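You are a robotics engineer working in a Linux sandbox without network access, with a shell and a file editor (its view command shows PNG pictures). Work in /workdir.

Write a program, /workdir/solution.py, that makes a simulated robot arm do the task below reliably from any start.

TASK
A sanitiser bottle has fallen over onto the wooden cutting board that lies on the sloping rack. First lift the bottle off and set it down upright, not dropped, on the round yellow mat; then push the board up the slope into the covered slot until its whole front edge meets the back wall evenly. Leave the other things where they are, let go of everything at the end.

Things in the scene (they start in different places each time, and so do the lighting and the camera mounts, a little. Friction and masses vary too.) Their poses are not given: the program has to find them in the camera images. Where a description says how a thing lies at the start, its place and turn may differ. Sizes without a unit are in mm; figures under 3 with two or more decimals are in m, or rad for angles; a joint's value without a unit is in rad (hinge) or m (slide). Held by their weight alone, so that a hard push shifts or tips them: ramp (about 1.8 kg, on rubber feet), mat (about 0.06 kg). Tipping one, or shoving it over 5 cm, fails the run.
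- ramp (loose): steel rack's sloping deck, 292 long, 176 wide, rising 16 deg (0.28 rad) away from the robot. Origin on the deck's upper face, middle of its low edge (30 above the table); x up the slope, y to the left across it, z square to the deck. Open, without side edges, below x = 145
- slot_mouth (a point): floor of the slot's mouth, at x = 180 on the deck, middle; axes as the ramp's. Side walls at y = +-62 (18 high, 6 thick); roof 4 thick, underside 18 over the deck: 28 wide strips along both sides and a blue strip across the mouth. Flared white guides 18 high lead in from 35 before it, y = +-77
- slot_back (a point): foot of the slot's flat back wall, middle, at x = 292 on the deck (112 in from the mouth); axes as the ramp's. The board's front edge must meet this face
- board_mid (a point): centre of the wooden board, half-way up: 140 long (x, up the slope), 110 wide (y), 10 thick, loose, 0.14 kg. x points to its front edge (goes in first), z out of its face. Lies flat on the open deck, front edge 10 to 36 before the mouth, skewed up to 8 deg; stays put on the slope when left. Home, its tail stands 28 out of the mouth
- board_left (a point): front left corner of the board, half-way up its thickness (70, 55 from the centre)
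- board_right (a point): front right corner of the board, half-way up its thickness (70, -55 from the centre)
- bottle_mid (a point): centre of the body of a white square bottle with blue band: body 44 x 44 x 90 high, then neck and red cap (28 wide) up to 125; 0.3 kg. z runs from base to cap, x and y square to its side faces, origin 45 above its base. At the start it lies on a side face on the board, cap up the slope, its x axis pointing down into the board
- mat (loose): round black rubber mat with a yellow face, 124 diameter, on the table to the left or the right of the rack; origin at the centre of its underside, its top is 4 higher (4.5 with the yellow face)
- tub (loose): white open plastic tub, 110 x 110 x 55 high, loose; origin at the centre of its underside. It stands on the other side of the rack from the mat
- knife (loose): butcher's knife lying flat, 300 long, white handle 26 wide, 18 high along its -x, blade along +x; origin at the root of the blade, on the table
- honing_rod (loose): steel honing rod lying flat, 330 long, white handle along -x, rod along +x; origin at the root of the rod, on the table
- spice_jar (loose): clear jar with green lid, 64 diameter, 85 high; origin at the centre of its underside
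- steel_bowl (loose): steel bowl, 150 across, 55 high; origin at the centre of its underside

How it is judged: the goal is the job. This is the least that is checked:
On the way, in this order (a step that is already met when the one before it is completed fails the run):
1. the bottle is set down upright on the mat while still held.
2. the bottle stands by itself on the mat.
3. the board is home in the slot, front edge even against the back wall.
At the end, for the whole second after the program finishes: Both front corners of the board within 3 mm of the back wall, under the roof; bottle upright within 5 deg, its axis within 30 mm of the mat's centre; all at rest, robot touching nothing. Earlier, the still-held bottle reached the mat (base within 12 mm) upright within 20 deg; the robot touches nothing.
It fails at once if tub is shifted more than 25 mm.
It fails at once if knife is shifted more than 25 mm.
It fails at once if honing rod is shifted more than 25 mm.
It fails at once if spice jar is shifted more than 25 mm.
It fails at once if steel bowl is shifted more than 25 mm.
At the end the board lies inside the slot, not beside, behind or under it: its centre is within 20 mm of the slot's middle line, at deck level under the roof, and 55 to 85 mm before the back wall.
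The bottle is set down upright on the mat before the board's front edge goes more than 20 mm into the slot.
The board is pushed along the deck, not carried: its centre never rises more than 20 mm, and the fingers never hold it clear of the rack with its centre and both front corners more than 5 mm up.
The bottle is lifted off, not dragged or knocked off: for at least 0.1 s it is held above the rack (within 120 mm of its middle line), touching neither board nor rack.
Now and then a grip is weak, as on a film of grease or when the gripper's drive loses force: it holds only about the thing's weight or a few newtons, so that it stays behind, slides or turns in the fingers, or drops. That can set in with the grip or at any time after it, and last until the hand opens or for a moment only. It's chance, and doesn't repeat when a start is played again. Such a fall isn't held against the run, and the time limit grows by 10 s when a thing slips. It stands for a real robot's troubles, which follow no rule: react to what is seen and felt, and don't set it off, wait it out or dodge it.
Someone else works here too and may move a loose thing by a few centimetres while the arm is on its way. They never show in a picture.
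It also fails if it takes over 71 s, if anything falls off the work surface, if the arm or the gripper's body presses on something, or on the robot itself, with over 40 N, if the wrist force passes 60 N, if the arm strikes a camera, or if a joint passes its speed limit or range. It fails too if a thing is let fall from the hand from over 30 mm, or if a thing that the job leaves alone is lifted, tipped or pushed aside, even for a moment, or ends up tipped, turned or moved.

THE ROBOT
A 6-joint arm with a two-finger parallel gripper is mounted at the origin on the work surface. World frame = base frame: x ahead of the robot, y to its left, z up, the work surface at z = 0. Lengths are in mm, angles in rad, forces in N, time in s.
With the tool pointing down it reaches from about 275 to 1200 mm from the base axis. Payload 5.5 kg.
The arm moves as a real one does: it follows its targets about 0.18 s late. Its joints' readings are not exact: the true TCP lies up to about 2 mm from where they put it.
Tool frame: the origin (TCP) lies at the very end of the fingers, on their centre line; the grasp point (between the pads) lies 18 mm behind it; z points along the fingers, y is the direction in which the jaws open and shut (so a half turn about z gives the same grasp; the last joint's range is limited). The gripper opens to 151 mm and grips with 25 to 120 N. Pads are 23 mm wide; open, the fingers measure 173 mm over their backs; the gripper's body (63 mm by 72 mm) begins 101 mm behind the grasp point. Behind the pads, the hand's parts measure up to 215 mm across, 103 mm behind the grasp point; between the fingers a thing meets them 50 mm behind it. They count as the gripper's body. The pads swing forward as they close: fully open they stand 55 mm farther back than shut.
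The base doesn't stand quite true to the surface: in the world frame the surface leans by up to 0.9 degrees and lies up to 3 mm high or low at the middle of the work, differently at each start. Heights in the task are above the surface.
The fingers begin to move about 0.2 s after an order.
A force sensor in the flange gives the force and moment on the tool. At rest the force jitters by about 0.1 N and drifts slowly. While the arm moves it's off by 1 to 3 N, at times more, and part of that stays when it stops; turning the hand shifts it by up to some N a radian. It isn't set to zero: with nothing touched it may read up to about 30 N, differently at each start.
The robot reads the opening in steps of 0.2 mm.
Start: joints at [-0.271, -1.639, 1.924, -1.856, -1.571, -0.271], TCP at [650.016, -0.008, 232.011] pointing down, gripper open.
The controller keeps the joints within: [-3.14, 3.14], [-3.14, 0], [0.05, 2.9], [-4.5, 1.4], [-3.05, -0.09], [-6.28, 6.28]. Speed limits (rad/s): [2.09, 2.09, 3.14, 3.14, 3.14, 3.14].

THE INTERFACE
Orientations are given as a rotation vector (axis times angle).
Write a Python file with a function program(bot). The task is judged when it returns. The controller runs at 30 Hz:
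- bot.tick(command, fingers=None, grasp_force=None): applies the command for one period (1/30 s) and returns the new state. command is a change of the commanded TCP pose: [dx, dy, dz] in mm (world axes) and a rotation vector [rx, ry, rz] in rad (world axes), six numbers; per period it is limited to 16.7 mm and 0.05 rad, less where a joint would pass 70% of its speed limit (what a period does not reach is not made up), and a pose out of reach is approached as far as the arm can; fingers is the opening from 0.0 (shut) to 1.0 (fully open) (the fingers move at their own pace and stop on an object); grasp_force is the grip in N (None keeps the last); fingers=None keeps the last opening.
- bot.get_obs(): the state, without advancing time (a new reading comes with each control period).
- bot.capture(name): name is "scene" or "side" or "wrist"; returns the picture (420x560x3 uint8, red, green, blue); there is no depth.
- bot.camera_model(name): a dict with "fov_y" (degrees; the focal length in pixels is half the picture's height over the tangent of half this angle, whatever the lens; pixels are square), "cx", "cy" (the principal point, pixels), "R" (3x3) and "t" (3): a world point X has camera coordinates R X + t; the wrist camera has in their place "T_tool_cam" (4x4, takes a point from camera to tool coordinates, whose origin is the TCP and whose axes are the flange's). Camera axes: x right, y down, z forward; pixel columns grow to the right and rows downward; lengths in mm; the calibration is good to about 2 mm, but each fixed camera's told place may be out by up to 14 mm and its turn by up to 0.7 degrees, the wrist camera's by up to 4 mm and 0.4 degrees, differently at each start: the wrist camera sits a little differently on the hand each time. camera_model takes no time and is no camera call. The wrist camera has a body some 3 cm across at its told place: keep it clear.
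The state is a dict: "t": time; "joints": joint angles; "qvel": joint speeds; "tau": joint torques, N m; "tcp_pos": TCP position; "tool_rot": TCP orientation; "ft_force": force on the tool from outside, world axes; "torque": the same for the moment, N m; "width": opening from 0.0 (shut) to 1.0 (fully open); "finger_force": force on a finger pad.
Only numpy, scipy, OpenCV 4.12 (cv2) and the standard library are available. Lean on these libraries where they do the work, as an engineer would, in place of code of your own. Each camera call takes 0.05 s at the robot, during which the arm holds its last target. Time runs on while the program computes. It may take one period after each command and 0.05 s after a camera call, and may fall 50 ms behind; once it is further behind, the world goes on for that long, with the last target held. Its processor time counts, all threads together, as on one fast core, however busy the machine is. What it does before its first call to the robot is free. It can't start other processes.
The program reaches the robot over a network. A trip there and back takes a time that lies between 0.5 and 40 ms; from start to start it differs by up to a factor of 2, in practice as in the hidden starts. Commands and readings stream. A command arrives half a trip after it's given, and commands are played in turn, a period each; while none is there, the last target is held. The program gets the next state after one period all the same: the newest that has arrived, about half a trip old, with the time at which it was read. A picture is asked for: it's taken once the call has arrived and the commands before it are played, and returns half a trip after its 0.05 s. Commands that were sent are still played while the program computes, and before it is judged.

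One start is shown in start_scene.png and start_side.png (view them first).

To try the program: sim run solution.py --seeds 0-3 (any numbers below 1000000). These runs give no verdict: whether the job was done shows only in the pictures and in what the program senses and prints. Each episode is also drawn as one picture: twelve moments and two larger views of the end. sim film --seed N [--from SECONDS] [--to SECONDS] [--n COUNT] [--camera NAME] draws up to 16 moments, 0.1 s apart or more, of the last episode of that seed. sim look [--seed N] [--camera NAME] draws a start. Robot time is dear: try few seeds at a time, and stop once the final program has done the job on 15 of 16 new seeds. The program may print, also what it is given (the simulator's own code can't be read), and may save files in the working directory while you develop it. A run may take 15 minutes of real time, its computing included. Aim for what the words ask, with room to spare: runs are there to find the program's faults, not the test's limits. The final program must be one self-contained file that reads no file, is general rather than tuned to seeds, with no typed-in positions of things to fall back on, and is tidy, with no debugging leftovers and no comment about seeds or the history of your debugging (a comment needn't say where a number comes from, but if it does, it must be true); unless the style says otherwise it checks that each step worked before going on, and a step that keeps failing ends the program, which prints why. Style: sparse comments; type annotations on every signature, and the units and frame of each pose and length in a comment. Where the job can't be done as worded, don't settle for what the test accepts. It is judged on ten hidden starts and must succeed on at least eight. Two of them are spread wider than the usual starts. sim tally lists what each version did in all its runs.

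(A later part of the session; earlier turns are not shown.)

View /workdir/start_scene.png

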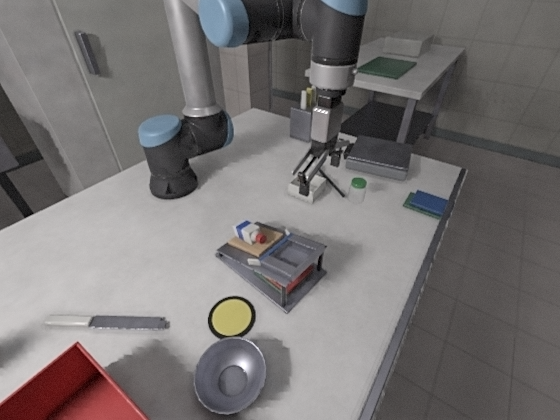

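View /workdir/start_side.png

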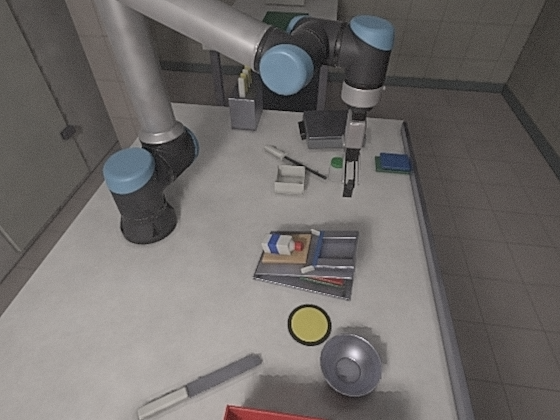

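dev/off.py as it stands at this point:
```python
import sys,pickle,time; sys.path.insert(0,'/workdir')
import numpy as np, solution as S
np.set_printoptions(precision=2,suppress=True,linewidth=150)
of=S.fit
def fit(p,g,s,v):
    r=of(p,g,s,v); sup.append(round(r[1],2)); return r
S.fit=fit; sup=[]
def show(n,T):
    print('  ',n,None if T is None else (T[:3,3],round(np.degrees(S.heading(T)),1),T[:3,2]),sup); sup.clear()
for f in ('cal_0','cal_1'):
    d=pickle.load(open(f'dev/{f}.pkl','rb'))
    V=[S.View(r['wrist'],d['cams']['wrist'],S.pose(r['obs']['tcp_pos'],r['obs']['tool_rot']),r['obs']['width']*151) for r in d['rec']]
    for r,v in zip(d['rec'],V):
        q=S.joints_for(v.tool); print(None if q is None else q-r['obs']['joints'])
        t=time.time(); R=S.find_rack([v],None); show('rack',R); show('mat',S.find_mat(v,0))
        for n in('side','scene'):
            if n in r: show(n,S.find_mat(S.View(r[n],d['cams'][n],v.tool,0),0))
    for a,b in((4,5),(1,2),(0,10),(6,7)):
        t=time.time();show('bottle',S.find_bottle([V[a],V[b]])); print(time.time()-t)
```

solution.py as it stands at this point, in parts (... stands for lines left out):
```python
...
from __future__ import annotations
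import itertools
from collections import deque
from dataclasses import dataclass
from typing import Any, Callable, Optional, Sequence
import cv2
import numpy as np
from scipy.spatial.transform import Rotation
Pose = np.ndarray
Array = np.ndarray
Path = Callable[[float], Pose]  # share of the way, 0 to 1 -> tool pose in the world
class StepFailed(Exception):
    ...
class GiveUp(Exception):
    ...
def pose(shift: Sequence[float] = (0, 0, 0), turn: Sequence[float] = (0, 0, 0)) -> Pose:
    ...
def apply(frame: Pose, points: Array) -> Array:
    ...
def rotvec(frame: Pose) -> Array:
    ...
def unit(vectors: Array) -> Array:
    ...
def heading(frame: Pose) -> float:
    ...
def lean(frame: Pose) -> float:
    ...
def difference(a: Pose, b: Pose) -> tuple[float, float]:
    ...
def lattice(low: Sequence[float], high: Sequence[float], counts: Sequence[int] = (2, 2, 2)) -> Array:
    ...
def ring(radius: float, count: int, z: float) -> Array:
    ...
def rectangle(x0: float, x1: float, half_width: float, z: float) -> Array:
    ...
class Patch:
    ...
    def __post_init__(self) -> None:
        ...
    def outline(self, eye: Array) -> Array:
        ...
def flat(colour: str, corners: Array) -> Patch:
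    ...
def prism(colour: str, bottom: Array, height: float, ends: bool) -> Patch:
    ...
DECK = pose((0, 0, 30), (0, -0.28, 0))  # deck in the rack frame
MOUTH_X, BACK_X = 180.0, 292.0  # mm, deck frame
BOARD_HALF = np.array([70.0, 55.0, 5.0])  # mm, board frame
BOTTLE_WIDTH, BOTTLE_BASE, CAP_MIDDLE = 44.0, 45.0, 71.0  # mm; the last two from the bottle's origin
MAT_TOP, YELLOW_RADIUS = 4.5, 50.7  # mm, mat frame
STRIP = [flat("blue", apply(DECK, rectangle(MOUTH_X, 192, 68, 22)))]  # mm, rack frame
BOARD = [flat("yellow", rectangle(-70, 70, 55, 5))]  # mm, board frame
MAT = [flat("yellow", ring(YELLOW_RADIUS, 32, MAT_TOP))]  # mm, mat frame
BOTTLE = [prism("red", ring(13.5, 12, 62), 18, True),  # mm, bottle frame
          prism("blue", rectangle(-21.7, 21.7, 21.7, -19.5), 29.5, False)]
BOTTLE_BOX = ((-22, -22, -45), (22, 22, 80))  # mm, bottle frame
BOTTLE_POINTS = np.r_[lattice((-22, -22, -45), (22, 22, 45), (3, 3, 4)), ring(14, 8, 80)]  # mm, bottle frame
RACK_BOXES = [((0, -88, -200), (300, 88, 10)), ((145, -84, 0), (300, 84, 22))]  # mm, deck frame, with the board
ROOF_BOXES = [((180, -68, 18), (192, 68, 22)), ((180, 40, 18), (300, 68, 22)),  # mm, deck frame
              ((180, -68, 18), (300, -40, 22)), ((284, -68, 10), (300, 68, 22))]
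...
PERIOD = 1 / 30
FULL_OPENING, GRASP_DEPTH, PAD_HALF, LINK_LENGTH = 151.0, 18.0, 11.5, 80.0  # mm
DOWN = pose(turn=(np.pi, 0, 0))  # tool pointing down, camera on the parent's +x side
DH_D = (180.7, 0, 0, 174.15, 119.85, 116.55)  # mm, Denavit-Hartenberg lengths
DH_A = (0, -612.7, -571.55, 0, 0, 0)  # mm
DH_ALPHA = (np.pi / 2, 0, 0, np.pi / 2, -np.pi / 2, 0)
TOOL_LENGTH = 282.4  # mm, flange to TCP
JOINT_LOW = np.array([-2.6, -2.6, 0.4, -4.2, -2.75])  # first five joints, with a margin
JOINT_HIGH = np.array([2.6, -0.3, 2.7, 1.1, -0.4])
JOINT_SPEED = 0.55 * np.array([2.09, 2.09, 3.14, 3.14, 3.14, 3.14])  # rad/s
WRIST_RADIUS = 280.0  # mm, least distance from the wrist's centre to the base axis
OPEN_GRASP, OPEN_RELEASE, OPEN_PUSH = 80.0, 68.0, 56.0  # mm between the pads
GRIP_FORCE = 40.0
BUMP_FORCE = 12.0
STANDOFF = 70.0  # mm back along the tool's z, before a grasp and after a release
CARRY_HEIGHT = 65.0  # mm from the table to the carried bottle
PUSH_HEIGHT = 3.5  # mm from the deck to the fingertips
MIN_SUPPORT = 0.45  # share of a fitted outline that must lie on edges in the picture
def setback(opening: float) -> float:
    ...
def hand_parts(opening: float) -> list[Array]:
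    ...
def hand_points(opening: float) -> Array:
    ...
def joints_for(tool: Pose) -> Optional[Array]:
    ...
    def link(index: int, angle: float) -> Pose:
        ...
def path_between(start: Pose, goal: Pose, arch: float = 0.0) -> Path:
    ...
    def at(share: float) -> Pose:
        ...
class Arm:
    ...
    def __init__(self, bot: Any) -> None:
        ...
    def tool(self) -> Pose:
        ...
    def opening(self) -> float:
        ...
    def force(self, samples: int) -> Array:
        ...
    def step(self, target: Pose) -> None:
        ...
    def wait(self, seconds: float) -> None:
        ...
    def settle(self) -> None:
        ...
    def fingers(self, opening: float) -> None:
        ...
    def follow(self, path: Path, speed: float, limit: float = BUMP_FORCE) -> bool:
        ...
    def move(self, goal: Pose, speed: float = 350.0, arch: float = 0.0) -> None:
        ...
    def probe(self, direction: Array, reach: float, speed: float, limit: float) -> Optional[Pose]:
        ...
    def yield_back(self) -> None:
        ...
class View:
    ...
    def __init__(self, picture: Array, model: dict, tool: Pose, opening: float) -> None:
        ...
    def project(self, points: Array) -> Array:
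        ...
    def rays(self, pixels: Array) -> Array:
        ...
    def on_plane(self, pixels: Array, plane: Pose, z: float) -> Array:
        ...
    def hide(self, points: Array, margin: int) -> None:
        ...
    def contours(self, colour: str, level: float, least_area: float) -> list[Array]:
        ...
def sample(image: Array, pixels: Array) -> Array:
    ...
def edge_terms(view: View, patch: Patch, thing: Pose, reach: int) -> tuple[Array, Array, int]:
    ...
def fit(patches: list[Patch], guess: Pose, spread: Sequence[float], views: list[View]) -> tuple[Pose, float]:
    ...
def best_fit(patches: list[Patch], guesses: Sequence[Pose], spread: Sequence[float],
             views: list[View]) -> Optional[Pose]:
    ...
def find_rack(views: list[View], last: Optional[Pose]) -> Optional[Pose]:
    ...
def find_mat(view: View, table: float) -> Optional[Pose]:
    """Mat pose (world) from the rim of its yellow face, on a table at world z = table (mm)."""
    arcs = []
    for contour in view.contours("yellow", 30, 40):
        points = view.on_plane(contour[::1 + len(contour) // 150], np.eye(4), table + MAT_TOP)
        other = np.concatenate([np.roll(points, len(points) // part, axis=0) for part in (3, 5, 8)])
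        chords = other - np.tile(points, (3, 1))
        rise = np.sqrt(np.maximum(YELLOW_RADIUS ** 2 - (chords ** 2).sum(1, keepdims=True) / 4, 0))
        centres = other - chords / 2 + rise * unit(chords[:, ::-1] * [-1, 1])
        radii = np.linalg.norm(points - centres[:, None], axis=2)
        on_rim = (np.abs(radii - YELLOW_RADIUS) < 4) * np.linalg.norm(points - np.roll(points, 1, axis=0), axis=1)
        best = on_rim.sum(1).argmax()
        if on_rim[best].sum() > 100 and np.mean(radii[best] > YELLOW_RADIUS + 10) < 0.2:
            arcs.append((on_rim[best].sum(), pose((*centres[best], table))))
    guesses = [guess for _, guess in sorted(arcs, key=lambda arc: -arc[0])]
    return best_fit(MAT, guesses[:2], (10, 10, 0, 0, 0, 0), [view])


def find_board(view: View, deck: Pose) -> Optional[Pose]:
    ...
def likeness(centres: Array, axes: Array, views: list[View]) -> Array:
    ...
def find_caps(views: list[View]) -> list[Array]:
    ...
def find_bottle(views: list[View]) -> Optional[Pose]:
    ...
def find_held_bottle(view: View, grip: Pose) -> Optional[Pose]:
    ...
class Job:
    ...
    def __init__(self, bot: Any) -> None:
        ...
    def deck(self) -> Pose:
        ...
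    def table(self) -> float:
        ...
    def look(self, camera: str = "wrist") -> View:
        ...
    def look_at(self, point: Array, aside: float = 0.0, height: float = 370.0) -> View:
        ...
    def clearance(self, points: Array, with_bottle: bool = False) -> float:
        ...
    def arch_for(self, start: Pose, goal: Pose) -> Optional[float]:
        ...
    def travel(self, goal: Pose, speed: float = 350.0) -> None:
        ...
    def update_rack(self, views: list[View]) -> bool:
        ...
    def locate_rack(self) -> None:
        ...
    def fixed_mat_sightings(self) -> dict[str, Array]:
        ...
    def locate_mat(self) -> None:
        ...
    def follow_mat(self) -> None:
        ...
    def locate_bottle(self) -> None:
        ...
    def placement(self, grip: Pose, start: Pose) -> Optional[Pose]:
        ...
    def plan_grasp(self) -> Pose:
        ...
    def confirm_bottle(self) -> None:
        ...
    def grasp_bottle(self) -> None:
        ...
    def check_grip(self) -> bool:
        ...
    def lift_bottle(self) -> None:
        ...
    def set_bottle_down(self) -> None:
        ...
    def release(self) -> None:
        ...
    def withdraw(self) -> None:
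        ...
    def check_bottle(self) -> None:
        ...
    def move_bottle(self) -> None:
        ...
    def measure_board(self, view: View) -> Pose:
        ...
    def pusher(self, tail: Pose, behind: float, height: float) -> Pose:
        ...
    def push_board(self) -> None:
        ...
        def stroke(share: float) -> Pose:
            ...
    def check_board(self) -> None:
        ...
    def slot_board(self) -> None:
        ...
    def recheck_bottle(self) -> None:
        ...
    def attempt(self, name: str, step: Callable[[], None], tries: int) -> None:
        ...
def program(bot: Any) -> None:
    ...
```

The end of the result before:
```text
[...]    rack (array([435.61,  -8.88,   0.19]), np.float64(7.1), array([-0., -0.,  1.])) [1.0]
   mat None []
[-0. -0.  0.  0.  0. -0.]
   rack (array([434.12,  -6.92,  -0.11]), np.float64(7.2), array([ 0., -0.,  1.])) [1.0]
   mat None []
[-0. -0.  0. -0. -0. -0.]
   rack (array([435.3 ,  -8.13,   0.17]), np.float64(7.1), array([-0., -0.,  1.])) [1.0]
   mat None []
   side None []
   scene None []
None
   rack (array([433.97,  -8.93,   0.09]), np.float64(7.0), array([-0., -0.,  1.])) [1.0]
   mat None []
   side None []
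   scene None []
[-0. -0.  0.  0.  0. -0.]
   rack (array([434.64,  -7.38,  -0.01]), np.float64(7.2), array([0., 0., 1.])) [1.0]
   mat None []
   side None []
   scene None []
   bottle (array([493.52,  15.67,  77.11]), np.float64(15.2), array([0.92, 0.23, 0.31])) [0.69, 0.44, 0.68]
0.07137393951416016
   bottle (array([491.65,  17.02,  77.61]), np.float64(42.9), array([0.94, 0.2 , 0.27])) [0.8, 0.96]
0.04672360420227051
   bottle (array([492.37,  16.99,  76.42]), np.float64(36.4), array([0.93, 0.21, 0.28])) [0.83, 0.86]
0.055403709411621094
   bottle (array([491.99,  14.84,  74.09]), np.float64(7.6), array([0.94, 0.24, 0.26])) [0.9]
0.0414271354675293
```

```bash
cd /workdir; sed -i 's/rise \* unit(chords\[:, ::-1\] \* \[-1, 1\])/rise * unit(chords[:, ::-1] * [1, -1])/' solution.py
python3 dev/off.py | grep -E "mat|side|scene" | cut -c1-60,90-; python3 - <<'E'
import cv2,numpy as np,pickle
d=pickle.load(open('dev/cal_0.pkl','rb'));e=pickle.load(open('dev/cal_1.pkl','rb'))
rows=[]
for im in (d['rec'][0]['wrist'][130:350,160:380],d['rec'][4]['wrist'][80:300,320:540],d['rec'][5]['wrist'][80:300,0:220],d['rec'][8]['wrist'][40:260,150:370],e['rec'][5]['wrist'][80:300,30:250]):
    r,g,b=cv2.split(im.astype(np.float32)); n=160/((r+g+b)/3+30)
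    o=[im]+[cv2.applyColorMap(np.clip(s*4,0,255).astype(np.uint8),cv2.COLORMAP_TURBO)[...,::-1] for s in (b-(r+g)/2,(b-(r+g)/2)*n,np.minimum(r-g,r-2*g+b)*n,(g-b)*n)]
    rows.append(np.hstack(o))
cv2.imwrite('dev/m.png',cv2.resize(np.vstack(rows),None,fx=1.5,fy=1.5)[...,::-1])
E
```

View /workdir/dev/m.png

```text
   mat (array([ 513.15, -244.58,   -0.  ]), np.float64(-0.0)0]
   side (array([ 516.2, -258.1,   -0. ]), np.float64(-0.0), 
   scene (array([ 526.1 , -252.33,   -0.  ]), np.float64(0.0.0]
   mat (array([ 513.24, -245.12,    0.  ]), np.float64(0.0),]
   mat (array([ 513.39, -244.38,   -0.  ]), np.float64(0.0),]
   mat (array([ 513.35, -245.35,   -0.  ]), np.float64(-0.0)0]
   side (array([ 516.24, -258.  ,   -0.  ]), np.float64(-0.0
   scene (array([ 526.21, -252.35,   -0.  ]), np.float64(0.0.0]
   mat None []
   mat (array([ 513.69, -245.44,   -0.  ]), np.float64(0.0),]
   mat None []
   mat (array([ 517.23, -243.25,    0.  ]), np.float64(0.0),]
   mat (array([ 512.79, -246.72,   -0.  ]), np.float64(-0.0)
   side (array([ 516.17, -257.98,   -0.  ]), np.float64(-0.0
   scene (array([ 526.13, -252.41,   -0.  ]), np.float64(0.0.0]
   mat (array([ 513.58, -245.63,   -0.  ]), np.float64(0.0),]
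   side (array([ 516.1 , -257.98,   -0.  ]), np.float64(-0.0
   scene (array([ 526.11, -252.37,   -0.  ]), np.float64(0.0.0]
   mat (array([ 513.28, -244.39,    0.  ]), np.float64(0.0),]
   side (array([ 516.2 , -258.05,   -0.  ]), np.float64(0.0)
   scene (array([ 526.18, -252.34,   -0.  ]), np.float64(0.0.0]
   mat None []
   side (array([462.64, 228.9 ,  -0.  ]), np.float64(0.0), a
   scene (array([457.36, 231.2 ,  -0.  ]), np.float64(0.0), ]
   mat (array([453.34, 243.2 ,  -0.  ]), np.float64(-0.0), a
   mat (array([452.6 , 243.39,  -0.  ]), np.float64(0.0), ar
   mat (array([440.08, 264.7 ,  -0.  ]), np.float64(-0.0), a
   side None []
   scene (array([442.02, 251.51,  -0.  ]), np.float64(0.0), 
   mat (array([438.68, 264.77,   0.  ]), np.float64(0.0), ar
   mat None []
   mat (array([441.15, 263.53,  -0.  ]), np.float64(0.0), ar
   mat None []
   mat (array([442.55, 263.5 ,  -0.  ]), np.float64(-0.0), a
   side (array([450.31, 249.64,  -0.  ]), np.float64(0.0), a
   scene (array([442.41, 251.96,  -0.  ]), np.float64(0.0), ]
   mat (array([439.58, 263.24,  -0.  ]), np.float64(-0.0), a
   side (array([450.58, 249.67,  -0.  ]), np.float64(-0.0), ]
   scene (array([443.4 , 250.98,  -0.  ]), np.float64(0.0), 
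   mat (array([440.07, 265.43,   0.  ]), np.float64(0.0), ar
   side (array([450.75, 249.11,  -0.  ]), np.float64(0.0), a
   scene (array([443.2 , 251.01,   0.  ]), np.float64(0.0),
```

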